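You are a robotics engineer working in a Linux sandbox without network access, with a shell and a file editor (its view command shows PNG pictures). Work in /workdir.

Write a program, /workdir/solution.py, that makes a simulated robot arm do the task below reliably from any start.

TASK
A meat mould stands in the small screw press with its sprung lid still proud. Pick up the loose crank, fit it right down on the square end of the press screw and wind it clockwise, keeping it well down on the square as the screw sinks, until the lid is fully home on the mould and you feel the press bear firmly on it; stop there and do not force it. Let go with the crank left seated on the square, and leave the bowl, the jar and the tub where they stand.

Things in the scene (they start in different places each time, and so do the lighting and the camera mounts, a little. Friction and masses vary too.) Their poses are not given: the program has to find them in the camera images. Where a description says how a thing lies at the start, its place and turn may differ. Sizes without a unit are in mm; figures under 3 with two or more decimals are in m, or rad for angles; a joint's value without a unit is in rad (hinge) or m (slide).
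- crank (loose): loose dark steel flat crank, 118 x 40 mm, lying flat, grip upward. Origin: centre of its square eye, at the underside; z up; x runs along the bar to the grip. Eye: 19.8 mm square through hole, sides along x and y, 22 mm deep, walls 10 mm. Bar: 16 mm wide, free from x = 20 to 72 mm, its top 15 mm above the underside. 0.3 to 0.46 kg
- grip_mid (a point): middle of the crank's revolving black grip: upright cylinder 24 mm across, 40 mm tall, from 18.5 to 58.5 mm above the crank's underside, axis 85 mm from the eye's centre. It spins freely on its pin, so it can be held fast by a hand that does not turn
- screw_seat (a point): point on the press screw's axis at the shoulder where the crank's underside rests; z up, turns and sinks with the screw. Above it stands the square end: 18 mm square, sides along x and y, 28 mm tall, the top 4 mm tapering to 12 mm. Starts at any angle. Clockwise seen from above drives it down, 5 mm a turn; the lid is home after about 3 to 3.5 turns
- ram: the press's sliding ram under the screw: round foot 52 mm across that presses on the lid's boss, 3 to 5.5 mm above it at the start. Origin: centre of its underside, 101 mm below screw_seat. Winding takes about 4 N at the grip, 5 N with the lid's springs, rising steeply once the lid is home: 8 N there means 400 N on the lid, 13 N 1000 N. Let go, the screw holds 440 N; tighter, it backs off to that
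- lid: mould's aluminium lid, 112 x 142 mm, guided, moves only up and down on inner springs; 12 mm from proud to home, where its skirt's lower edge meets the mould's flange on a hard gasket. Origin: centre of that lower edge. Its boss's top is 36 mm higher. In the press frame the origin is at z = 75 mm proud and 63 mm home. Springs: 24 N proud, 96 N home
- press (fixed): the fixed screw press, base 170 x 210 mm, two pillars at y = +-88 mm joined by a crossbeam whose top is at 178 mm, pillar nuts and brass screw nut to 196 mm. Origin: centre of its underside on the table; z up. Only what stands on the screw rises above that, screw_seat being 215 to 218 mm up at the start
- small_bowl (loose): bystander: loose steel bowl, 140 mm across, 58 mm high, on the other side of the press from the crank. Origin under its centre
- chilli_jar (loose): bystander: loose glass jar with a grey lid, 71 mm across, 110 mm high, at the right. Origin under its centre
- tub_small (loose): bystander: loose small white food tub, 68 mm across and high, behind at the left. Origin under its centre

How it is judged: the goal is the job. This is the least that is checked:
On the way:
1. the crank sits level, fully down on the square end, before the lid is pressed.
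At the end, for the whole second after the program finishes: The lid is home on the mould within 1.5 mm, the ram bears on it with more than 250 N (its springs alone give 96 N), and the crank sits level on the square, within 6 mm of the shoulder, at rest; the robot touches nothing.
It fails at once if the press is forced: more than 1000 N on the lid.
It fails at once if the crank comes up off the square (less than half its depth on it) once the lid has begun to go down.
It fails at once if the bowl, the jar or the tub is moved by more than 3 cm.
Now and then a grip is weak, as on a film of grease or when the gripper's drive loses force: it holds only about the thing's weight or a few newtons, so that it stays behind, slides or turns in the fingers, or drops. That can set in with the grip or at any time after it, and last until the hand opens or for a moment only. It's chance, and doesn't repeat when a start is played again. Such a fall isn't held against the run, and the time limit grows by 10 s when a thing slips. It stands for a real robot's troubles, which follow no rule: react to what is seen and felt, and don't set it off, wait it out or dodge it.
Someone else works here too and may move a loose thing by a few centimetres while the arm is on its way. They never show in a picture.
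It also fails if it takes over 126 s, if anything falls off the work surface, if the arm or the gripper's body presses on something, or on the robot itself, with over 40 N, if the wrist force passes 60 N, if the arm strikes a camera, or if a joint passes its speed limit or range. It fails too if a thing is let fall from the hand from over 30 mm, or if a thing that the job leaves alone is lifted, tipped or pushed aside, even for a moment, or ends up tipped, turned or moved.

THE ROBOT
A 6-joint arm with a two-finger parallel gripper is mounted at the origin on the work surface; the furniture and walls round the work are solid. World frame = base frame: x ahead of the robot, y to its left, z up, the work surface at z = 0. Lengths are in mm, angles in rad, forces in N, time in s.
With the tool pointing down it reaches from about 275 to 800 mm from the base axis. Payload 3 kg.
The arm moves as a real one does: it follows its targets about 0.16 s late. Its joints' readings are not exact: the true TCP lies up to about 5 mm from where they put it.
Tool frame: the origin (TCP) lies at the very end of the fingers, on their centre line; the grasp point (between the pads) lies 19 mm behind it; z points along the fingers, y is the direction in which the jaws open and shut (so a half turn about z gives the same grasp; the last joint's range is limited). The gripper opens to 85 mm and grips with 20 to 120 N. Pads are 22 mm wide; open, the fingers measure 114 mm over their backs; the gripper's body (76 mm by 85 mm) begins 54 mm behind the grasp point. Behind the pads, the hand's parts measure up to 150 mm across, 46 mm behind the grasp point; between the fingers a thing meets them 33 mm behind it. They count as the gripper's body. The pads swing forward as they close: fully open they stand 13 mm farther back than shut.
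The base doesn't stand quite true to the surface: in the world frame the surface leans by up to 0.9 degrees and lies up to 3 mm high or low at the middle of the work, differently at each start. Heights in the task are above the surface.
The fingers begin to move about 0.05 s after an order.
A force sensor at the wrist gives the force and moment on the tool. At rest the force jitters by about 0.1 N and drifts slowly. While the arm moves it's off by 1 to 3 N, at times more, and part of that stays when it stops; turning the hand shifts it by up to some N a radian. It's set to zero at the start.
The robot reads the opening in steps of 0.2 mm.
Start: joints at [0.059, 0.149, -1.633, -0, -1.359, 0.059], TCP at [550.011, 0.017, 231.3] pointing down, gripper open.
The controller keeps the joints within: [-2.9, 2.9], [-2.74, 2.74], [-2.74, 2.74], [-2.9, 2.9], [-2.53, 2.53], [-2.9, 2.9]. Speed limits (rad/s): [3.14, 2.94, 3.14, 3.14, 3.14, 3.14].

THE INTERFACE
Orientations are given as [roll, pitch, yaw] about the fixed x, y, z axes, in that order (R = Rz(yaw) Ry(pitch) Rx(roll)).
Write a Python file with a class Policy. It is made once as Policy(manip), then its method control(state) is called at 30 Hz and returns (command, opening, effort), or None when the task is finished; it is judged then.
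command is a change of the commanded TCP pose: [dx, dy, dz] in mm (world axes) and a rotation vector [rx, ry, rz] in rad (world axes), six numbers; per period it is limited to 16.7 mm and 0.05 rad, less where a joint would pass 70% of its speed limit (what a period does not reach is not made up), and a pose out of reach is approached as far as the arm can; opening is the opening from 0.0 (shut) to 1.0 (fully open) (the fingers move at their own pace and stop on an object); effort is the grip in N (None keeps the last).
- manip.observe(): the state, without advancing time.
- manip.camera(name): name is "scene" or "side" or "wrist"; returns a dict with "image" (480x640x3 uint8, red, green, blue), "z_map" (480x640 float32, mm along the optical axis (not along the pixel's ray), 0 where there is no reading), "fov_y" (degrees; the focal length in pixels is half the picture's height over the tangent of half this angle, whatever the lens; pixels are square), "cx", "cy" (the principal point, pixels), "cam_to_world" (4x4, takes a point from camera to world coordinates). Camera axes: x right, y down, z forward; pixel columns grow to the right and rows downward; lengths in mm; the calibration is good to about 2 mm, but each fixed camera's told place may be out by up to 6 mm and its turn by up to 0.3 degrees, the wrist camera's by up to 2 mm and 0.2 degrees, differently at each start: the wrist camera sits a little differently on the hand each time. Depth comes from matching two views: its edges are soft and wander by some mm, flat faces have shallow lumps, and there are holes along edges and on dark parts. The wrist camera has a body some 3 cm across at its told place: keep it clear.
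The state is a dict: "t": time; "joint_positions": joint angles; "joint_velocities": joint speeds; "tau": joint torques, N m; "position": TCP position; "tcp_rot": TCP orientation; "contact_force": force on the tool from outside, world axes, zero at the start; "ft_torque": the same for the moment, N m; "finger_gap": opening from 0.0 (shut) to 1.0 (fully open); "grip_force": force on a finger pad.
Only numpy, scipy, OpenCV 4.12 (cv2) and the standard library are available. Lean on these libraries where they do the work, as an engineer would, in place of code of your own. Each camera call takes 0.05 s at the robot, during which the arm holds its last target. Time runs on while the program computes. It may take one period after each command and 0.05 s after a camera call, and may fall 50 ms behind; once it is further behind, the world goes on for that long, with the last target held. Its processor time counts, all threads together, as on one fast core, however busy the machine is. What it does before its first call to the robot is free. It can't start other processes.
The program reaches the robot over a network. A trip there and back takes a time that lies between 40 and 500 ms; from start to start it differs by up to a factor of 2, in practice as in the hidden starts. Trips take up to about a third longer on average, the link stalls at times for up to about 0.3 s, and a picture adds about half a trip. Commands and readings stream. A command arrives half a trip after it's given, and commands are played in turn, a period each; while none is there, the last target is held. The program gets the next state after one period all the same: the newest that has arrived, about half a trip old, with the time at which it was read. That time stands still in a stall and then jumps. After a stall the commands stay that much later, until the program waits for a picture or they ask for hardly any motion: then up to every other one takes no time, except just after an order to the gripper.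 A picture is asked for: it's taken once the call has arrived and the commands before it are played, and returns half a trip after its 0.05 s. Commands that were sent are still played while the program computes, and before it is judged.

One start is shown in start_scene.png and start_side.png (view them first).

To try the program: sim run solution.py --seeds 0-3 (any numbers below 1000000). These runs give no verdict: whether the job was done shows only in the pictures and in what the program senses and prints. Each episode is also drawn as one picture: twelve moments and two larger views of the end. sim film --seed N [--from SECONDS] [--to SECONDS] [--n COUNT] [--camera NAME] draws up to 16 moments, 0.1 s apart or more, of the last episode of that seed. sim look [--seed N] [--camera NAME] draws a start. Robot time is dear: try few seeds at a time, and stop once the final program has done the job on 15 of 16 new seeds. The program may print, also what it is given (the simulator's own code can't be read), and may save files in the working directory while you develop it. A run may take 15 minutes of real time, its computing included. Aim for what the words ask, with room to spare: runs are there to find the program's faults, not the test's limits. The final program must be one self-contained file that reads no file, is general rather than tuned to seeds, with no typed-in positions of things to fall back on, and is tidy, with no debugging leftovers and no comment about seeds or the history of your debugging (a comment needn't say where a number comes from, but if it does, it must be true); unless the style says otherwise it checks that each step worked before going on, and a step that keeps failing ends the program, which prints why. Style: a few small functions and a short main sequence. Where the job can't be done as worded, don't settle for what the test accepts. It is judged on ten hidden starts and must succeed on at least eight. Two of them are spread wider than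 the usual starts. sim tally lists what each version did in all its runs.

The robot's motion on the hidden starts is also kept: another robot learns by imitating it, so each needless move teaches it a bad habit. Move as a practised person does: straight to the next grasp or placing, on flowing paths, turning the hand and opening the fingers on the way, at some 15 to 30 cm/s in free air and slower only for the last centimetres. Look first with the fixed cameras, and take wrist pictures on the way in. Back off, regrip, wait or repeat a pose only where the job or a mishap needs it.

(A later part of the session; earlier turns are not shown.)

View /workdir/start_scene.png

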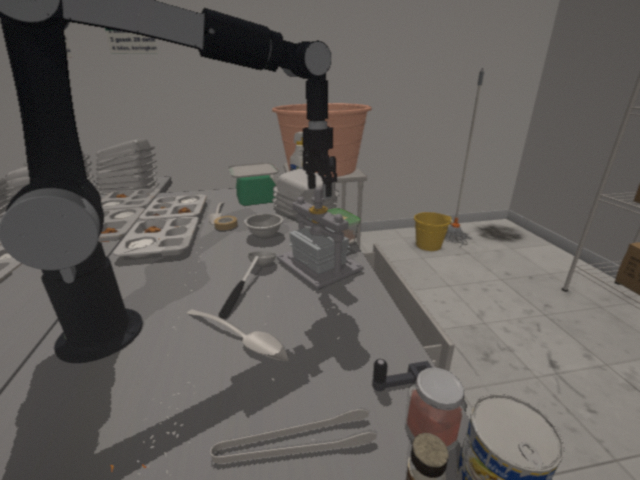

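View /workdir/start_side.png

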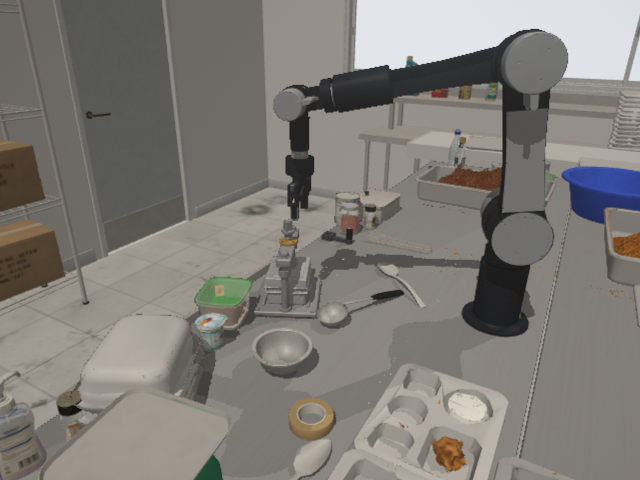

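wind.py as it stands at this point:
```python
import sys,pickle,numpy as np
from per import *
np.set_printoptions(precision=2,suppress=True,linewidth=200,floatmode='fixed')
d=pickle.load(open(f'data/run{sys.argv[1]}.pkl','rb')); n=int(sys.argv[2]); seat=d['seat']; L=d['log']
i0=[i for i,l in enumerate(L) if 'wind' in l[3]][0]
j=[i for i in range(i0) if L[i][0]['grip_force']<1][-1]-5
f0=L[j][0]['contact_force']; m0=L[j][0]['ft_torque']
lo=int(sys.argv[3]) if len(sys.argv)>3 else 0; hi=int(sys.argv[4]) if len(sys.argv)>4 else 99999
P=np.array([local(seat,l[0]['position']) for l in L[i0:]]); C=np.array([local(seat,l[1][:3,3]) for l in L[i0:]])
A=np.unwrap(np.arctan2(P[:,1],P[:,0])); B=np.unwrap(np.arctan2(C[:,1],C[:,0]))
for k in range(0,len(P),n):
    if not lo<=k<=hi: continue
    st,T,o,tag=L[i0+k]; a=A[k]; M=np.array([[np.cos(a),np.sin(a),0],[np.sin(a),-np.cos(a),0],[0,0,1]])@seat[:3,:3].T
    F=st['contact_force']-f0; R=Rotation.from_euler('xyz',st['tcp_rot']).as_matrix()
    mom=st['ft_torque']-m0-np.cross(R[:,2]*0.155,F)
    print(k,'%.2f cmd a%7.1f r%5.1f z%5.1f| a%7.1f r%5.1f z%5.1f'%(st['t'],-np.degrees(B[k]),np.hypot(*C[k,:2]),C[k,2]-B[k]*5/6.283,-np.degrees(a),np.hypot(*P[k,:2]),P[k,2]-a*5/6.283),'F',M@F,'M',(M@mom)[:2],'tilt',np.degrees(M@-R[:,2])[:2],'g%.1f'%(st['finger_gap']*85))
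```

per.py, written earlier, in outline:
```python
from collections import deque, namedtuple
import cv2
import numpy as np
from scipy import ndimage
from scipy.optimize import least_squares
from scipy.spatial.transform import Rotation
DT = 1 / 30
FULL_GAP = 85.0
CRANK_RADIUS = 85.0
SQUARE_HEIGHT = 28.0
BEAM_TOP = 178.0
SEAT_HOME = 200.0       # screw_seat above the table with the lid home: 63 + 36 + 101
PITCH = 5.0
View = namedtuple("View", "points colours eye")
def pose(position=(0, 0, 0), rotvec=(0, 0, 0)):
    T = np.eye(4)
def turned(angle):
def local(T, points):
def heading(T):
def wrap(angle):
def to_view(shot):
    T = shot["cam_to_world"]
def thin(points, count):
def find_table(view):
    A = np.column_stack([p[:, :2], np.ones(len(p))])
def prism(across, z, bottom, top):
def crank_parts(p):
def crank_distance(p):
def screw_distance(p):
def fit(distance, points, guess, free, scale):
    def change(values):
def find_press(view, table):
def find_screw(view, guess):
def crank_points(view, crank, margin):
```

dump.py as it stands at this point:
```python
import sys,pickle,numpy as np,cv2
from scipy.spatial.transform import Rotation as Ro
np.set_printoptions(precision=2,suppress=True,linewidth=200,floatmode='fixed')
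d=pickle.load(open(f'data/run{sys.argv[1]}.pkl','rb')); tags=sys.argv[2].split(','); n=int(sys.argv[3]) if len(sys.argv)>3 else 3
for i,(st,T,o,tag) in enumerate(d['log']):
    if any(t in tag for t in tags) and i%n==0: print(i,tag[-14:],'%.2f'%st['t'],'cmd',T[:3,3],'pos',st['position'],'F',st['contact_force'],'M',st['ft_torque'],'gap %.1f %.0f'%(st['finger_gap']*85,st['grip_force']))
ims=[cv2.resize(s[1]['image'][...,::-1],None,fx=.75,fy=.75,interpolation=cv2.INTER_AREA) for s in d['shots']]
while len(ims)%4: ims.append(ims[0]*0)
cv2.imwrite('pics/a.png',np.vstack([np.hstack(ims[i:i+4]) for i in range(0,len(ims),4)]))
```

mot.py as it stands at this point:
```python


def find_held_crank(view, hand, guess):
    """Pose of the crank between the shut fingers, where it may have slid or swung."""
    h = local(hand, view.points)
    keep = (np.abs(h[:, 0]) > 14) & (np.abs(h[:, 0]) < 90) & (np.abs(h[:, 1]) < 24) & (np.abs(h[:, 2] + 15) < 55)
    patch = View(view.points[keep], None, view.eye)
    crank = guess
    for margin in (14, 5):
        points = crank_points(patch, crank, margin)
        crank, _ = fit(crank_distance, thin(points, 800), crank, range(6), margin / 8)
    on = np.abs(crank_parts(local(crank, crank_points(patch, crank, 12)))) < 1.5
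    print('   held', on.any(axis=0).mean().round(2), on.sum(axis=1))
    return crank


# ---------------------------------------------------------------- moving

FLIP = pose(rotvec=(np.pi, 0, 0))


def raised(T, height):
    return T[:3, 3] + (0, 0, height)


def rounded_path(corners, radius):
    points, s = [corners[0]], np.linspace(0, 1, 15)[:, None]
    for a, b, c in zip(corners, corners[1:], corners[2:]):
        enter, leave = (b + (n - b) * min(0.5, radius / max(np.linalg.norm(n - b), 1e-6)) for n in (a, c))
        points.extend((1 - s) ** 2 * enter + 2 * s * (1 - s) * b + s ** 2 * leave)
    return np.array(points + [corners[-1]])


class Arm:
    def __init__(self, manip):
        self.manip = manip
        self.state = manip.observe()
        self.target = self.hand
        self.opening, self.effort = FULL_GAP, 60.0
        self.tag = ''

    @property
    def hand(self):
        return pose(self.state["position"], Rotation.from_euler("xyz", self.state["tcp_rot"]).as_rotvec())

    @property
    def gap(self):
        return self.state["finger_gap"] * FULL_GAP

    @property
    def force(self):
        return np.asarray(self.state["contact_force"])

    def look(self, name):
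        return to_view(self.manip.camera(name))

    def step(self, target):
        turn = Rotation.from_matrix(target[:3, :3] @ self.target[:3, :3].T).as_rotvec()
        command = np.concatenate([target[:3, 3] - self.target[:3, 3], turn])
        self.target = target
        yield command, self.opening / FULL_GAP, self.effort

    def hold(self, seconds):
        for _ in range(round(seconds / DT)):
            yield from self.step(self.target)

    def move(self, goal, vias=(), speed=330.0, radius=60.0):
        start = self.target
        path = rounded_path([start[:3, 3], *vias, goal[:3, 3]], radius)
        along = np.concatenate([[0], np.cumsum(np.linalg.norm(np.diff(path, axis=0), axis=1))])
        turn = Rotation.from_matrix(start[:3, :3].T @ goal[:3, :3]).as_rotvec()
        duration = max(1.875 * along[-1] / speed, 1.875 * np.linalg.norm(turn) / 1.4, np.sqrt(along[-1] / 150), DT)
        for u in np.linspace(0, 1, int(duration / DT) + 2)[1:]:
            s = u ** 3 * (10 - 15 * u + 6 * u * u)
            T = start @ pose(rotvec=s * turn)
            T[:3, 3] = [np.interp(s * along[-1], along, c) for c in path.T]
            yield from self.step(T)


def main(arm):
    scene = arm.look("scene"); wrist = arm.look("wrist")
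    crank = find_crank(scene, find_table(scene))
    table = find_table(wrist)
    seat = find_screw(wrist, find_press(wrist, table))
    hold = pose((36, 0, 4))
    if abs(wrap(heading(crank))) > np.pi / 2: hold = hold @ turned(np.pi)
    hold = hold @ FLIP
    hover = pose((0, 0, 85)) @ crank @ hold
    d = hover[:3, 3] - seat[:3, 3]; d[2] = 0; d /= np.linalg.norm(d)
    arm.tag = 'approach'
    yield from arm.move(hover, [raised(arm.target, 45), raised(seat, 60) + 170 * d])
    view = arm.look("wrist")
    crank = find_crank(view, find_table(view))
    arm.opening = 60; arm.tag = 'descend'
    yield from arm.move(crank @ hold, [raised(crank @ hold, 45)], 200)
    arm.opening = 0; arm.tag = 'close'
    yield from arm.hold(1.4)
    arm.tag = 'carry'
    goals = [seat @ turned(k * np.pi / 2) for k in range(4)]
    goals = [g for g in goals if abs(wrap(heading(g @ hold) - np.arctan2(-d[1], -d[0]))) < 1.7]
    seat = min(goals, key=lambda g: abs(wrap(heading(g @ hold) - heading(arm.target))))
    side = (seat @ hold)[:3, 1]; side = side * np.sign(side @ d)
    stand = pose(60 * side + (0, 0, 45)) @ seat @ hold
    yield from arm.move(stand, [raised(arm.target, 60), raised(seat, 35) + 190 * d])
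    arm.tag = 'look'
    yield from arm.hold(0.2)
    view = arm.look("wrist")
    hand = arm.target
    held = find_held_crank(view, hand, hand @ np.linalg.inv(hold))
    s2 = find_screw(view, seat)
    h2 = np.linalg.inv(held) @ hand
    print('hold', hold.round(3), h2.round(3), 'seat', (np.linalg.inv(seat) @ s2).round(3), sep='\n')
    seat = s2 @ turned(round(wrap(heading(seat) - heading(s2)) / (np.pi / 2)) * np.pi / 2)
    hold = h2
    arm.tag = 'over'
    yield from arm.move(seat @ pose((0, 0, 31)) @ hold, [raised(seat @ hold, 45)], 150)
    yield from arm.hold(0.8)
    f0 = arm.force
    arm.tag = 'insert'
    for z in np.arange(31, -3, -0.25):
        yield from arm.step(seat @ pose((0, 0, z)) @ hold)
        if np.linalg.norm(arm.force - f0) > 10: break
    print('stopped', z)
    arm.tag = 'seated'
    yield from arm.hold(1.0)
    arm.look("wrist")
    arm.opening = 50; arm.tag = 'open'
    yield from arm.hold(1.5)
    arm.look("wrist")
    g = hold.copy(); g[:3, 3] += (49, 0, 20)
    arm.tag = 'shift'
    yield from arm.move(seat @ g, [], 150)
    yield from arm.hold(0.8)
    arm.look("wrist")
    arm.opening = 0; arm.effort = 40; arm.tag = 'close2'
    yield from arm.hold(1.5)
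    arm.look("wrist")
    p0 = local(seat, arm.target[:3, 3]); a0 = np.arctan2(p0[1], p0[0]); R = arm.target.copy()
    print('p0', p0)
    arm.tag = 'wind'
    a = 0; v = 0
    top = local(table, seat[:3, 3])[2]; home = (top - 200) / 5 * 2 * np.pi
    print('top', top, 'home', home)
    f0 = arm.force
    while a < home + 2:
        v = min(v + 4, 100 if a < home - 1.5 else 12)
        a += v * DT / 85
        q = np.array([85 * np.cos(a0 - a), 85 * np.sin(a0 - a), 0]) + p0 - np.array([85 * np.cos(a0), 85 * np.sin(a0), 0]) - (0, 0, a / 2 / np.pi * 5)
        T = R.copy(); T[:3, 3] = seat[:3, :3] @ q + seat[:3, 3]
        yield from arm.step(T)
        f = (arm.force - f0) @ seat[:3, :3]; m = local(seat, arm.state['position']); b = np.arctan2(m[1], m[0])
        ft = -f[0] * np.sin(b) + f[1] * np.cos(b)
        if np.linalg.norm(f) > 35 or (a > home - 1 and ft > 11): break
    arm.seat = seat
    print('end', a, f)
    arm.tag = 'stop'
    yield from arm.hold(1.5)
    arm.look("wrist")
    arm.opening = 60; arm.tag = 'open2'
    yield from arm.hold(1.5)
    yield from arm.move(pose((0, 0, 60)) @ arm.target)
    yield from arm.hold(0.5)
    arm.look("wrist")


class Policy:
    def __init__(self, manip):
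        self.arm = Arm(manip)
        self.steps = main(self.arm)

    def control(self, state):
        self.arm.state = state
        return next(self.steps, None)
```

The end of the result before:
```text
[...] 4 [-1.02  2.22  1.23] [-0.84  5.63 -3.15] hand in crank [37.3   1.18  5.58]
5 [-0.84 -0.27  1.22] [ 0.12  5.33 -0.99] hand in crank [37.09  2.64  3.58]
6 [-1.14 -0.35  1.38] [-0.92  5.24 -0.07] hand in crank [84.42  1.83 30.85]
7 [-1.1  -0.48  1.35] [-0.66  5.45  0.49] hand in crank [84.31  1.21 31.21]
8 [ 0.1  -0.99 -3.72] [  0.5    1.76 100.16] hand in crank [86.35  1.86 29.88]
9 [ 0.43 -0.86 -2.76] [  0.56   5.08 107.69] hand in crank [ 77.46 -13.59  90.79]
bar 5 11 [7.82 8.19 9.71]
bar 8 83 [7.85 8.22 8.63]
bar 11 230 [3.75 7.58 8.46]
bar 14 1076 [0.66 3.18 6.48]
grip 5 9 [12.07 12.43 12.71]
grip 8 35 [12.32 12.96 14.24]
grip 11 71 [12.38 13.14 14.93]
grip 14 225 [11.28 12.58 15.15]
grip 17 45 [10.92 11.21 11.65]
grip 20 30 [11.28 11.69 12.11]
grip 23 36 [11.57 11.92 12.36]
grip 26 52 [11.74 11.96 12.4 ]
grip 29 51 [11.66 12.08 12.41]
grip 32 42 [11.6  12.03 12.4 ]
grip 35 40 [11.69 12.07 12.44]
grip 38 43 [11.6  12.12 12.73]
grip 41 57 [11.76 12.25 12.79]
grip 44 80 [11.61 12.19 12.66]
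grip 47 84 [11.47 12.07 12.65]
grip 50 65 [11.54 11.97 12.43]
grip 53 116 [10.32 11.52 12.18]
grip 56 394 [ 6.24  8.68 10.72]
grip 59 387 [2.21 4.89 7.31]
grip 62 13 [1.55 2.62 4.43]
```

```bash
cd /workdir; cat > t3.py <<'E'
import pickle,numpy as np
from scipy.optimize import least_squares
from scipy.signal import lfilter
np.set_printoptions(precision=3,suppress=True,linewidth=200)
L=pickle.load(open('data/run0.pkl','rb'))['log']
for tag,ext in (('approach',0),('descend',30),('carry',6),('shift',0)):
    idx=[i for i,l in enumerate(L) if l[3]==tag]; idx=list(range(idx[0],idx[-1]+ext))
    C=np.array([L[i][1][:3,3] for i in idx]); t=np.array([L[i][0]['t'] for i in idx]); P=np.array([L[i][0]['position'] for i in idx])
    k=(t>t[5]); t0=t[-1]-(len(t)-1)/30
    tt=np.arange(-1,8,0.002); 
    def res(x):
        c=np.array([np.interp(tt-x[0],np.arange(len(C))/30,C[:,j]-C[0,j]) for j in range(3)])
        for tau in x[1:]:
            a=np.exp(-0.002/abs(tau)); c=lfilter([1-a],[1,-a],c)
        return (np.array([np.interp(t[k]-t0,tt,cj) for cj in c]).T+C[0]-P[k]).ravel()
    r=least_squares(res,[0.3,0.08,0.04]); print(tag,r.x,'sigma2',(r.x[1:]**2).sum(),'rms',r.fun.std(),abs(r.fun).max())
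E
python3 t3.py
```

```text
approach [ 0.532 -0.     0.   ] sigma2 2.9646083753296214e-07 rms 3.491372393536192 9.541477002525625
descend [0.484 0.    0.031] sigma2 0.0009635931255478681 rms 0.33648282932907664 0.9618771004576274
carry [ 0.462 -0.037  0.037] sigma2 0.002709435583557041 rms 1.8847198306709405 5.0282747670676144
shift [0.519 0.    0.   ] sigma2 4.833425403733795e-07 rms 0.5885160276233471 2.857031528322068
```

```bash
cd /workdir; python3 - <<'E'
s=open('mot.py').read()
a=s.index("    arm.tag = 'insert'"); b=s.index("class Policy")
new='''    arm.tag = 'insert'
    z = 31
    while z > -1.2:
        z -= DT * (14 if z > 18 or z < 1 else 30)
        yield from arm.step(seat @ pose((0, 0, z)) @ hold)
    arm.tag = 'seated'
    yield from arm.hold(0.3)
    arm.opening = 50; arm.tag = 'open'
    yield from arm.hold(0.3)
    p = local(seat, view.points); r = np.hypot(p[:, 0], p[:, 1])
    top = 178 - np.median(p[(r > 30) & (r < 65) & (abs(p[:, 2] + 38.5) < 5), 2])
    home = (top - 200) / 5 * 2 * np.pi
    print('top', top, local(table, seat[:3, 3])[2], 'home', np.degrees(home))
    droop = seat @ pose((-1, 0, 1.4), (0, 0.092, 0))
    g = hold.copy(); g[:3, 3] = (85, hold[1, 3], 24)
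    arm.tag = 'shift'
    yield from arm.move(droop @ g, [], 150)
    yield from arm.hold(0.7)
    f0 = arm.force
    arm.opening = 0; arm.effort = 40; arm.tag = 'close2'
    yield from arm.hold(0.9)
    view = arm.look("wrist")
    hand = arm.hand
    held = find_held_crank(view, hand, hand @ np.linalg.inv(g))
    g2 = np.linalg.inv(held) @ hand
    r = np.linalg.inv(seat) @ held
    print('held', r[:3, 3], Rotation.from_matrix(r[:3, :3]).as_euler('xyz', degrees=True), g2.round(3))
    arm.tag = 'level'
    yield from arm.move(seat @ g2)
    yield from arm.hold(0.8)
    base = seat @ g2
    arm.tag = 'wind'
    a = 0; v = 0; w = np.zeros((2, 3)); recent = deque(maxlen=4)
    off = base[:3, 3] - (seat @ pose((85, 0, 0)))[:3, 3]
    def basis(a): return np.array([1, np.cos(a), np.sin(a)])
    while a < home + 2:
        v = np.clip(110 if a < home - 1.0 else 12, v - 5, v + 5)
        a += v * DT / 85
        dr, dz = w @ basis(a)
        q = np.array([(85 + dr) * np.cos(a), -(85 + dr) * np.sin(a), dz - a / 2 / np.pi * 5])
        T = base.copy(); T[:3, 3] = seat[:3, :3] @ q + seat[:3, 3] + off
        yield from arm.step(T)
        f = (arm.force - f0) @ seat[:3, :3]; m = local(seat, arm.state['position'] - off); b = -np.arctan2(m[1], m[0])
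        fr = f[0] * np.cos(b) - f[1] * np.sin(b); ft = f[0] * np.sin(b) + f[1] * np.cos(b)
        w += DT * np.outer([fr, f[2] - 1.0], basis(b) * (0.03, 0.05, 0.05))
        recent.append(ft)
        if np.linalg.norm(f) > 40 or np.mean(recent) > 11: break
    arm.seat = seat.copy(); arm.seat[:3, 3] += off
    print('end', np.degrees(a), f, w)
    arm.tag = 'stop'
    yield from arm.hold(1.5)
    arm.look("wrist")
    arm.opening = 60; arm.tag = 'open2'
    yield from arm.hold(1.0)
    yield from arm.move(pose((0, 0, 60)) @ arm.target)
    yield from arm.hold(0.5)
    arm.look("wrist")


'''
s=s[:a]+new+s[b:]
s=s.replace("range(6), margin / 8)","(0, 1, 2, 4, 5), margin / 8)").replace("hand = arm.target\n    held","hand = arm.hand\n    held")
open('mot.py','w').write(s)
E
cat per.py mot.py dbg.py > exp.py; sim run exp.py --seeds 1; python3 wind.py 1 8
```

```text
seed 1: ran (43.55 s, 0.15 s of it while the program computed)
  peaks (forces smoothed over 0.04 s; joint_speed as a share of its limit): {'wrist_N': 25.2, 'joint_speed': 0.17}
  printed:
       crank [ 424. -333.] 0.86 [386 291 243]
       screw 3178 0.91 866
       crank [ 429. -327.] 0.99 [3095 1723 1737]
       held 0.98 [8223 1631 1250]
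       screw 2889 0.94 632
    hold
    [[-1.  0.  0. 36.]
     [ 0.  1.  0.  0.]
     [ 0.  0. -1.  4.]
     [ 0.  0.  0.  1.]]
    [[-1.0000e+00  8.0000e-03 -2.0000e-03  3.7259e+01]
     [ 8.0000e-03  1.0000e+00  0.0000e+00  9.7100e-01]
     [ 2.0000e-03  0.0000e+00 -1.0000e+00  4.9760e+00]
     [ 0.0000e+00  0.0000e+00  0.0000e+00  1.0000e+00]]
    seat
    [[ 1.     0.009  0.     1.049]
     [-0.009  1.     0.     0.562]
     [-0.    -0.     1.    -0.072]
     [ 0.     0.     0.     1.   ]]
    top 215.75705094669235 215.67629223131846 home 1134.5076681618489
       held 0.81 [4226 3291    7]
    held [-2.03794868  1.0220098   1.15118073] [0.12027752 5.20379253 1.15424108] [[-1.0000e+00  2.8000e-02 -4.0000e-03  8.5859e+01]
     [ 2.8000e-02  1.0000e+00  0.0000e+00 -1.4890e+00]
     [ 4.0000e-03 -0.0000e+00 -1.0000e+00  2.4847e+01]
     [ 0.0000e+00  0.0000e+00  0.0000e+00  1.0000e+00]]
    end 1150.0274050266935 [ 3.43289283 18.87745514 -3.59686436] [[ 0.83247296 -0.48127789 -0.77804441]
     [-0.59150455 -0.41709064 -0.1276401 ]]
    saved run 1
seed 1 drawn, picture: /workdir/pics/film_6_1.png
1 run
0 16.67 cmd a    0.1 r 85.0 z  0.0| a   -0.1 r 85.4 z  0.3 F [-8.93 -0.97 -2.77] M [-0.01 -0.35] tilt [1.13 0.20] g22.9
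8 16.93 cmd a    5.1 r 84.8 z -0.1| a   -0.1 r 85.4 z  0.3 F [-9.03 -1.00 -2.76] M [-0.00 -0.34] tilt [1.14 0.20] g22.9
16 17.20 cmd a   17.2 r 84.7 z -0.2| a    0.5 r 84.8 z  0.4 F [-3.59 -0.78 -3.25] M [-0.01 -0.05] tilt [1.00 0.16] g22.9
24 17.47 cmd a   35.8 r 84.6 z -0.2| a    9.7 r 83.9 z -0.1 F [-5.96 -5.21 -3.72] M [ 0.10 -0.13] tilt [ 0.73 -0.02] g22.9
32 17.73 cmd a   55.6 r 84.6 z -0.3| a   25.6 r 83.3 z  0.0 F [-5.33 -3.92 -2.95] M [0.31 0.02] tilt [ 0.66 -0.16] g22.9
40 18.00 cmd a   75.4 r 84.6 z -0.3| a   45.5 r 82.7 z  0.2 F [-2.78 -4.40 -2.56] M [ 0.21 -0.16] tilt [ 0.51 -0.33] g22.9
48 18.27 cmd a   95.2 r 84.5 z -0.3| a   64.9 r 83.7 z  0.6 F [-25.41  -3.95  -7.71] M [ 0.22 -0.71] tilt [ 0.47 -0.40] g22.9
56 18.53 cmd a  114.9 r 84.4 z -0.3| a   83.6 r 83.1 z  0.7 F [-11.57  -4.89  -2.98] M [ 0.02 -0.50] tilt [ 0.32 -0.40] g22.9
64 18.80 cmd a  134.7 r 84.5 z -0.2| a  103.2 r 82.8 z  0.7 F [ 1.92 -4.63 -0.07] M [0.10 0.05] tilt [ 0.05 -0.26] g22.9
72 19.07 cmd a  154.5 r 84.9 z -0.1| a  124.6 r 83.2 z  0.7 F [ 7.64 -5.61  0.17] M [-0.00  0.36] tilt [-0.05 -0.18] g22.9
80 19.33 cmd a  174.2 r 85.1 z -0.0| a  144.3 r 85.2 z  0.5 F [-12.92  -4.15  -3.39] M [ 0.02 -0.33] tilt [-0.11 -0.13] g22.9
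88 19.60 cmd a  194.0 r 85.0 z -0.0| a  162.9 r 86.0 z  0.2 F [-10.31  -4.35  -1.17] M [ 0.07 -0.22] tilt [-0.09  0.07] g22.9
96 19.87 cmd a  213.8 r 84.9 z -0.0| a  182.1 r 86.4 z  0.5 F [-3.36 -3.89 -1.38] M [ 0.27 -0.08] tilt [-0.18  0.06] g22.9
104 20.13 cmd a  233.6 r 85.0 z -0.0| a  203.0 r 86.6 z  1.0 F [ 3.30 -5.52 -0.27] M [0.09 0.23] tilt [-0.43  0.06] g22.9
112 20.40 cmd a  253.3 r 85.0 z -0.1| a  223.1 r 86.9 z  1.2 F [ 5.75 -4.43 -1.00] M [0.25 0.30] tilt [-0.59  0.23] g22.9
120 20.67 cmd a  273.1 r 85.0 z -0.2| a  242.4 r 87.4 z  1.3 F [-1.82 -4.36 -3.71] M [0.23 0.15] tilt [-0.48  0.44] g22.9
128 20.93 cmd a  292.9 r 85.0 z -0.2| a  262.6 r 86.9 z  0.0 F [11.98 -3.37  1.68] M [0.38 0.27] tilt [-0.04  0.47] g22.9
136 21.20 cmd a  312.7 r 85.0 z -0.3| a  282.6 r 86.6 z -0.1 F [10.42 -4.28  0.48] M [0.26 0.50] tilt [0.11 0.38] g22.9
144 21.47 cmd a  332.4 r 84.8 z -0.4| a  302.6 r 86.0 z -0.2 F [10.69 -4.28  1.56] M [0.31 0.16] tilt [0.25 0.21] g22.9
152 21.73 cmd a  352.2 r 84.7 z -0.5| a  322.0 r 85.3 z -0.3 F [ 9.91 -4.47  3.66] M [ 0.30 -0.08] tilt [0.31 0.00] g22.9
160 22.00 cmd a  372.0 r 84.2 z -0.7| a  342.0 r 85.9 z -0.8 F [-20.64  -4.91  -5.09] M [ 0.31 -0.88] tilt [ 0.34 -0.09] g22.9
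168 22.27 cmd a  391.7 r 83.6 z -0.8| a  360.5 r 84.8 z -0.4 F [-18.73  -6.62  -5.31] M [ 0.01 -0.47] tilt [ 0.37 -0.01] g22.9
176 22.53 cmd a  411.5 r 83.2 z -0.9| a  379.5 r 83.6 z -0.1 F [-7.89 -5.14 -2.95] M [ 0.17 -0.41] tilt [ 0.31 -0.07] g22.9
184 22.80 cmd a  431.3 r 83.3 z -0.9| a  399.2 r 82.6 z -0.3 F [ 6.56 -4.01  3.28] M [ 0.26 -0.12] tilt [ 0.15 -0.12] g22.9
192 23.07 cmd a  451.1 r 83.7 z -0.7| a  419.1 r 82.4 z -0.1 F [ 0.18 -4.58  0.45] M [ 0.15 -0.20] tilt [-0.01 -0.07] g22.9
200 23.33 cmd a  470.8 r 83.9 z -0.7| a  438.4 r 82.4 z  0.0 F [ 3.03 -4.74  1.26] M [ 0.09 -0.32] tilt [ 0.04 -0.04] g22.9
208 23.60 cmd a  490.6 r 84.4 z -0.5| a  459.4 r 82.4 z -0.0 F [10.52 -5.46  4.52] M [0.01 0.23] tilt [-0.10 -0.03] g22.9
216 23.87 cmd a  510.4 r 85.0 z -0.3| a  480.5 r 83.0 z  0.2 F [13.79 -5.32  2.59] M [0.13 0.31] tilt [-0.21 -0.17] g22.9
224 24.13 cmd a  530.2 r 85.6 z -0.2| a  500.9 r 84.2 z  0.4 F [ 2.79 -5.72  0.08] M [ 0.01 -0.02] tilt [-0.29 -0.17] g22.9
232 24.40 cmd a  549.9 r 85.6 z -0.1| a  519.5 r 85.7 z -0.1 F [-10.75  -4.25  -1.34] M [ 0.12 -0.30] tilt [-0.22  0.13] g22.9
240 24.67 cmd a  569.7 r 85.6 z -0.1| a  538.7 r 86.3 z  0.0 F [-4.14 -5.25 -0.74] M [ 0.07 -0.27] tilt [-0.24  0.19] g22.9
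248 24.93 cmd a  589.5 r 85.6 z -0.2| a  557.4 r 86.7 z  0.2 F [ 0.57 -4.84 -0.47] M [ 0.26 -0.06] tilt [-0.34  0.22] g22.9
256 25.20 cmd a  609.2 r 85.6 z -0.2| a  578.2 r 87.1 z  0.6 F [ 5.18 -4.57 -0.34] M [0.32 0.03] tilt [-0.50  0.33] g22.9
264 25.47 cmd a  629.0 r 85.6 z -0.3| a  597.6 r 87.1 z  0.9 F [ 8.00 -4.22 -1.37] M [0.32 0.39] tilt [-0.49  0.53] g22.9
272 25.73 cmd a  648.8 r 85.4 z -0.4| a  617.0 r 87.2 z -0.2 F [10.53 -4.11  2.16] M [0.32 0.13] tilt [-0.04  0.59] g22.9
280 25.99 cmd a  668.6 r 85.2 z -0.5| a  636.6 r 86.8 z -0.2 F [11.00 -4.13  2.82] M [0.37 0.42] tilt [0.03 0.50] g22.9
288 26.27 cmd a  688.3 r 85.0 z -0.6| a  657.4 r 86.1 z -0.2 F [13.65 -5.37  1.33] M [0.22 0.15] tilt [0.14 0.36] g22.9
296 26.53 cmd a  708.1 r 84.7 z -0.7| a  677.6 r 85.3 z -0.2 F [12.66 -3.88  0.87] M [0.50 0.24] tilt [0.23 0.15] g22.9
304 26.80 cmd a  727.9 r 84.4 z -0.8| a  697.7 r 85.3 z -0.5 F [-9.08 -4.49 -1.77] M [ 0.47 -0.55] tilt [ 0.27 -0.05] g22.9
312 27.07 cmd a  747.7 r 83.7 z -0.9| a  716.3 r 84.7 z -0.5 F [-14.39  -4.91  -3.85] M [ 0.39 -0.49] tilt [0.31 0.04] g22.9
320 27.33 cmd a  767.4 r 83.3 z -1.0| a  735.6 r 83.5 z -0.2 F [-5.48 -5.74 -2.64] M [ 0.20 -0.27] tilt [ 0.25 -0.03] g22.9
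328 27.60 cmd a  787.2 r 83.4 z -1.0| a  754.8 r 82.5 z -0.3 F [ 9.18 -5.31  3.42] M [0.17 0.20] tilt [ 0.12 -0.07] g22.9
336 27.87 cmd a  807.0 r 83.8 z -0.8| a  774.7 r 82.0 z -0.2 F [15.23 -5.35  4.82] M [ 0.11 -0.05] tilt [-0.15 -0.02] g22.9
344 28.13 cmd a  826.7 r 84.1 z -0.7| a  794.0 r 82.3 z  0.0 F [ 1.57 -4.19  1.18] M [0.29 0.08] tilt [-0.01  0.05] g22.9
352 28.40 cmd a  846.5 r 84.7 z -0.5| a  814.7 r 82.2 z -0.1 F [14.76 -6.27  4.94] M [-0.04  0.40] tilt [-0.16  0.04] g22.9
360 28.67 cmd a  866.3 r 85.5 z -0.3| a  835.9 r 82.6 z  0.2 F [17.78 -6.11  4.19] M [0.10 0.58] tilt [-0.26 -0.07] g22.9
368 28.93 cmd a  886.1 r 86.2 z -0.2| a  857.0 r 83.5 z  0.5 F [14.51 -6.67  1.34] M [0.07 0.54] tilt [-0.33 -0.17] g22.9
376 29.20 cmd a  905.8 r 86.3 z -0.2| a  876.1 r 85.5 z -0.0 F [-9.47 -5.80 -1.15] M [-0.08 -0.40] tilt [-0.27  0.10] g22.9
384 29.47 cmd a  925.6 r 86.3 z -0.2| a  895.5 r 86.2 z  0.0 F [-5.44 -5.62 -0.08] M [ 0.04 -0.24] tilt [-0.26  0.20] g22.9
392 29.73 cmd a  945.4 r 86.3 z -0.2| a  914.9 r 86.8 z  0.1 F [-0.91 -6.17  0.53] M [ 0.05 -0.26] tilt [-0.31  0.26] g22.9
400 30.00 cmd a  965.2 r 86.3 z -0.3| a  934.1 r 87.2 z  0.3 F [ 3.14 -5.42 -0.14] M [ 0.22 -0.20] tilt [-0.40  0.36] g22.9
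408 30.27 cmd a  984.9 r 86.2 z -0.4| a  953.4 r 87.1 z  0.6 F [10.41 -5.46 -0.31] M [0.20 0.29] tilt [-0.44  0.52] g22.9
416 30.53 cmd a 1004.7 r 86.0 z -0.5| a  972.7 r 87.5 z -0.5 F [ 8.35 -4.66  5.13] M [0.33 0.02] tilt [-0.01  0.59] g22.9
424 30.80 cmd a 1024.5 r 85.8 z -0.6| a  992.9 r 87.0 z -0.4 F [ 9.99 -4.34  4.51] M [0.44 0.17] tilt [0.06 0.52] g22.9
432 31.07 cmd a 1044.2 r 85.5 z -0.6| a 1013.1 r 86.4 z -0.3 F [10.90 -5.69  2.10] M [0.27 0.26] tilt [0.16 0.40] g22.9
440 31.33 cmd a 1064.0 r 85.3 z -0.7| a 1033.3 r 85.6 z -0.4 F [10.45 -5.20  1.41] M [0.41 0.32] tilt [0.25 0.21] g22.9
448 31.60 cmd a 1083.5 r 85.0 z -0.8| a 1053.6 r 85.0 z -0.4 F [ 2.14 -6.08 -1.29] M [ 0.32 -0.04] tilt [ 0.28 -0.00] g22.9
456 31.87 cmd a 1097.4 r 84.4 z -0.9| a 1072.4 r 85.0 z -0.6 F [-16.64  -7.07  -4.03] M [ 0.20 -0.68] tilt [0.35 0.06] g22.9
464 32.13 cmd a 1104.1 r 84.0 z -1.1| a 1088.7 r 84.0 z -0.1 F [-12.26  -6.42  -5.81] M [ 0.27 -0.50] tilt [0.37 0.04] g22.9
472 32.40 cmd a 1106.3 r 83.8 z -1.2| a 1098.3 r 83.5 z -0.1 F [-7.22 -6.05 -4.38] M [ 0.28 -0.29] tilt [ 0.33 -0.01] g22.9
480 32.66 cmd a 1108.5 r 83.7 z -1.2| a 1101.7 r 83.2 z -0.2 F [-3.29 -6.19 -1.49] M [ 0.22 -0.26] tilt [ 0.30 -0.03] g22.9
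488 32.93 cmd a 1110.7 r 83.6 z -1.3| a 1103.8 r 83.1 z -0.3 F [-0.78 -5.84  0.38] M [ 0.28 -0.19] tilt [ 0.28 -0.04] g22.9
496 33.19 cmd a 1112.8 r 83.6 z -1.3| a 1105.8 r 83.0 z -0.3 F [ 1.26 -5.94  0.87] M [ 0.24 -0.15] tilt [ 0.27 -0.05] g22.9
504 33.47 cmd a 1115.0 r 83.7 z -1.3| a 1108.0 r 82.9 z -0.3 F [ 2.91 -5.84  1.76] M [ 0.24 -0.06] tilt [ 0.25 -0.06] g22.9
512 33.73 cmd a 1117.1 r 83.8 z -1.2| a 1110.1 r 82.8 z -0.4 F [ 5.05 -5.63  2.30] M [ 0.27 -0.11] tilt [ 0.24 -0.06] g22.9
520 34.00 cmd a 1119.3 r 83.9 z -1.2| a 1112.3 r 82.7 z -0.4 F [ 6.29 -6.32  2.97] M [ 0.15 -0.08] tilt [ 0.24 -0.06] g22.9
528 34.27 cmd a 1121.4 r 84.0 z -1.2| a 1114.5 r 82.6 z -0.4 F [ 7.41 -5.66  3.28] M [ 0.24 -0.05] tilt [ 0.23 -0.07] g22.9
536 34.53 cmd a 1123.6 r 84.2 z -1.1| a 1116.6 r 82.5 z -0.4 F [ 7.51 -5.77  3.55] M [0.21 0.06] tilt [ 0.22 -0.07] g22.9
544 34.80 cmd a 1125.8 r 84.3 z -1.0| a 1118.9 r 82.5 z -0.3 F [ 7.20 -6.24  3.07] M [ 0.15 -0.08] tilt [ 0.20 -0.08] g22.9
552 35.07 cmd a 1127.9 r 84.4 z -1.0| a 1121.1 r 82.4 z -0.3 F [ 7.17 -6.14  3.09] M [0.15 0.05] tilt [ 0.19 -0.08] g22.9
560 35.33 cmd a 1130.1 r 84.6 z -1.0| a 1123.2 r 82.4 z -0.3 F [ 6.12 -6.07  2.47] M [0.16 0.02] tilt [ 0.18 -0.08] g22.9
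568 35.60 cmd a 1132.2 r 84.7 z -0.9| a 1125.5 r 82.3 z -0.3 F [ 7.07 -6.08  3.00] M [ 0.15 -0.03] tilt [ 0.17 -0.08] g22.9
576 35.87 cmd a 1134.4 r 84.9 z -0.9| a 1127.7 r 82.3 z -0.2 F [ 5.89 -5.57  2.25] M [ 0.23 -0.04] tilt [ 0.15 -0.08] g22.9
584 36.13 cmd a 1136.5 r 85.0 z -0.8| a 1130.0 r 82.3 z -0.2 F [ 6.33 -5.90  2.37] M [ 0.18 -0.01] tilt [ 0.14 -0.08] g22.9
592 36.40 cmd a 1138.7 r 85.1 z -0.8| a 1132.2 r 82.2 z -0.2 F [ 6.77 -7.19  2.73] M [ 0.14 -0.00] tilt [ 0.13 -0.07] g22.9
600 36.67 cmd a 1140.9 r 85.3 z -0.7| a 1134.3 r 82.2 z -0.2 F [ 6.37 -7.76  2.85] M [ 0.22 -0.01] tilt [ 0.12 -0.07] g22.9
608 36.93 cmd a 1143.0 r 85.4 z -0.7| a 1136.5 r 82.3 z -0.2 F [ 3.69 -8.23  1.52] M [ 0.32 -0.12] tilt [ 0.13 -0.07] g22.9
616 37.20 cmd a 1145.2 r 85.4 z -0.7| a 1138.6 r 82.4 z -0.1 F [-1.88 -9.34 -0.18] M [ 0.33 -0.22] tilt [ 0.14 -0.06] g22.9
624 37.47 cmd a 1147.3 r 85.3 z -0.7| a 1140.6 r 82.6 z -0.0 F [ -8.90 -10.22  -1.71] M [ 0.36 -0.46] tilt [ 0.16 -0.06] g22.9
632 37.73 cmd a 1149.5 r 85.1 z -0.8| a 1142.5 r 82.8 z -0.0 F [-14.28 -10.65  -3.60] M [ 0.45 -0.61] tilt [ 0.21 -0.07] g22.9
640 38.00 cmd a 1150.0 r 85.0 z -0.8| a 1144.5 r 82.9 z  0.0 F [-17.16 -11.53  -4.63] M [ 0.47 -0.71] tilt [ 0.29 -0.09] g22.9
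648 38.27 cmd a 1150.0 r 85.0 z -0.8| a 1145.8 r 82.7 z  0.1 F [-13.34 -12.30  -3.48] M [ 0.43 -0.53] tilt [ 0.29 -0.09] g22.9
656 38.53 cmd a 1150.0 r 85.0 z -0.8| a 1145.9 r 82.7 z  0.1 F [-13.60 -11.75  -3.70] M [ 0.43 -0.51] tilt [ 0.30 -0.10] g22.9
664 38.80 cmd a 1150.0 r 85.0 z -0.8| a 1145.9 r 82.7 z  0.1 F [-13.86 -11.34  -3.75] M [ 0.38 -0.48] tilt [ 0.30 -0.10] g22.9
672 39.07 cmd a 1150.0 r 85.0 z -0.8| a 1146.0 r 82.7 z  0.1 F [-13.74 -10.84  -4.00] M [ 0.36 -0.52] tilt [ 0.30 -0.10] g22.9
680 39.33 cmd a 1150.0 r 85.0 z -0.8| a 1146.0 r 82.8 z  0.1 F [-13.85 -10.20  -4.01] M [ 0.39 -0.51] tilt [ 0.30 -0.10] g22.9
688 39.93 cmd a 1150.0 r 85.0 z -0.8| a 1146.1 r 82.9 z  0.1 F [-7.94 -5.44 -4.32] M [ 0.00 -0.25] tilt [ 0.28 -0.11] g24.2
696 40.21 cmd a 1150.0 r 85.0 z -0.8| a 1148.6 r 84.1 z  0.0 F [0.43 0.47 0.11] M [-0.00 -0.07] tilt [ 0.22 -0.22] g59.9
704 40.48 cmd a 1150.0 r 85.0 z -0.8| a 1149.8 r 84.8 z -0.9 F [ 0.01 -0.16  0.16] M [-0.09 -0.02] tilt [ 0.09 -0.25] g59.9
712 40.74 cmd a 1150.0 r 85.0 z  1.0| a 1150.2 r 84.4 z -0.2 F [-0.18 -0.17  0.22] M [-0.10  0.01] tilt [ 0.16 -0.30] g59.9
720 41.01 cmd a 1149.9 r 85.8 z 37.9| a 1150.0 r 84.8 z -0.2 F [-0.34  0.33  0.29] M [-0.01  0.04] tilt [ 0.07 -0.27] g59.9
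728 41.27 cmd a 1149.8 r 86.3 z 59.1| a 1149.8 r 85.7 z 16.2 F [-0.85  0.24 -0.41] M [-0.03  0.11] tilt [-0.39 -0.08] g59.9
736 41.54 cmd a 1149.8 r 86.3 z 59.1| a 1150.0 r 85.3 z 54.7 F [ 0.34 -1.10  1.99] M [-0.24 -0.08] tilt [ 0.03 -0.26] g59.9
744 41.81 cmd a 1149.8 r 86.3 z 59.1| a 1149.8 r 86.2 z 58.8 F [ 0.12 -0.05  0.24] M [-0.07 -0.03] tilt [ 0.03 -0.26] g59.9
```

```bash
cd /workdir; cat > t4.py <<'E'
from per import *
import pickle
np.set_printoptions(precision=1,suppress=True)
for k in range(4):
    d=pickle.load(open(f'data/start{k}.pkl','rb')); v=to_view(d['scene']); T=find_table(v); cr=find_crank(v,T)
    p=local(cr@pose((36,0,0)),v.points); q=p[(p[:,2]>65)&(p[:,2]<200)&(np.hypot(p[:,0],p[:,1])<200)]
    i=np.argmin(np.hypot(q[:,0],q[:,1])); w=v.points; j=w[(local(T,w)[:,2]>100)&(local(T,w)[:,2]<115)&(w[:,1]<-400)&(w[:,0]>400)&(w[:,0]<570)&(w[:,1]>-560)]
    print(k,cr[:3,3],np.degrees(heading(cr)).round(),'nearest',q[i],'jar',np.median(j,0))
d=pickle.load(open('data/run1.pkl','rb')); s=d['seat']
n,c,st,T=d['shots'][-1]; v=to_view(c)
v0=to_view(d['shots'][3][1]); seat=find_screw(v0,find_press(v0,find_table(v0)))
best=None
for a in np.arange(0,6.28,.15):
    cr=seat@pose((0,0,-16),(0,0,a))@pose((-1,0,1.4),(0,.09,0)); n=len(crank_points(v,cr,3))
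    if best is None or n>best[0]: best=(n,cr)
cr=best[1]
for m in (8,3): cr,_=fit(crank_distance,thin(crank_points(v,cr,m),2000),cr,range(6),m/8)
r=np.linalg.inv(seat)@cr; print(r[:3,3],Rotation.from_matrix(r[:3,:3]).as_euler('xyz',degrees=True))
# hand outline from the wrist view
for i in (1,4):
    n,c,st,T=d['shots'][i]; h=local(T,to_view(c).points); h=h[(h[:,2]<-5)&(abs(h[:,0])<40)]
    print('gap',st['finger_gap']*85,[(z,round(float(abs(h[(h[:,2]<-z)&(h[:,2]>-z-10),1]).max()))) for z in range(10,100,10) if ((h[:,2]<-z)&(h[:,2]>-z-10)).any()])
E
python3 t4.py; python3 dump.py 1 none
```

View /workdir/pics/a.png

```text
   crank [ 424. -333.] 0.86 [386 291 243]
0 [ 505.6 -360.3   -3. ] 155.0 nearest [-87.5  82.4  97.3] jar [ 520.1 -499.1  106. ]
   crank [ 548. -357.] 0.98 [286 231 244]
1 [ 570.2 -265.1   -4.6] -100.0 nearest [152.  -10.5 100.1] jar [ 507.5 -492.2  102.9]
   crank [ 479. -374.] 0.98 [343 199 242]
   crank [562. 357.] 0.38 [26  0 40]
2 [ 561.  -326.7   -5.7] -153.0 nearest [ 62.5  83.3 101.1] jar [ 493.1 -492.3  100.7]
   crank [ 568. -336.] 0.98 [392 227 203]
   crank [652. 302.] 0.47 [ 9  8 29]
3 [ 492.1 -312.8    4. ] -10.0 nearest [ -13.7 -117.8  101.9] jar [ 486.4 -480.1  111.1]
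   screw 2889 0.94 631
[ -0.1  -0.2 -14.4] [  0.8   5.  123.5]
gap 84.95521077283372 [(10, 61), (20, 60), (30, 56), (40, 59), (50, 74), (60, 75), (70, 83), (80, 77), (90, 65)]
gap 22.89724824355972 [(10, 25), (20, 25), (30, 25), (40, 46), (50, 49), (60, 53), (70, 69), (80, 67), (90, 62)]
```

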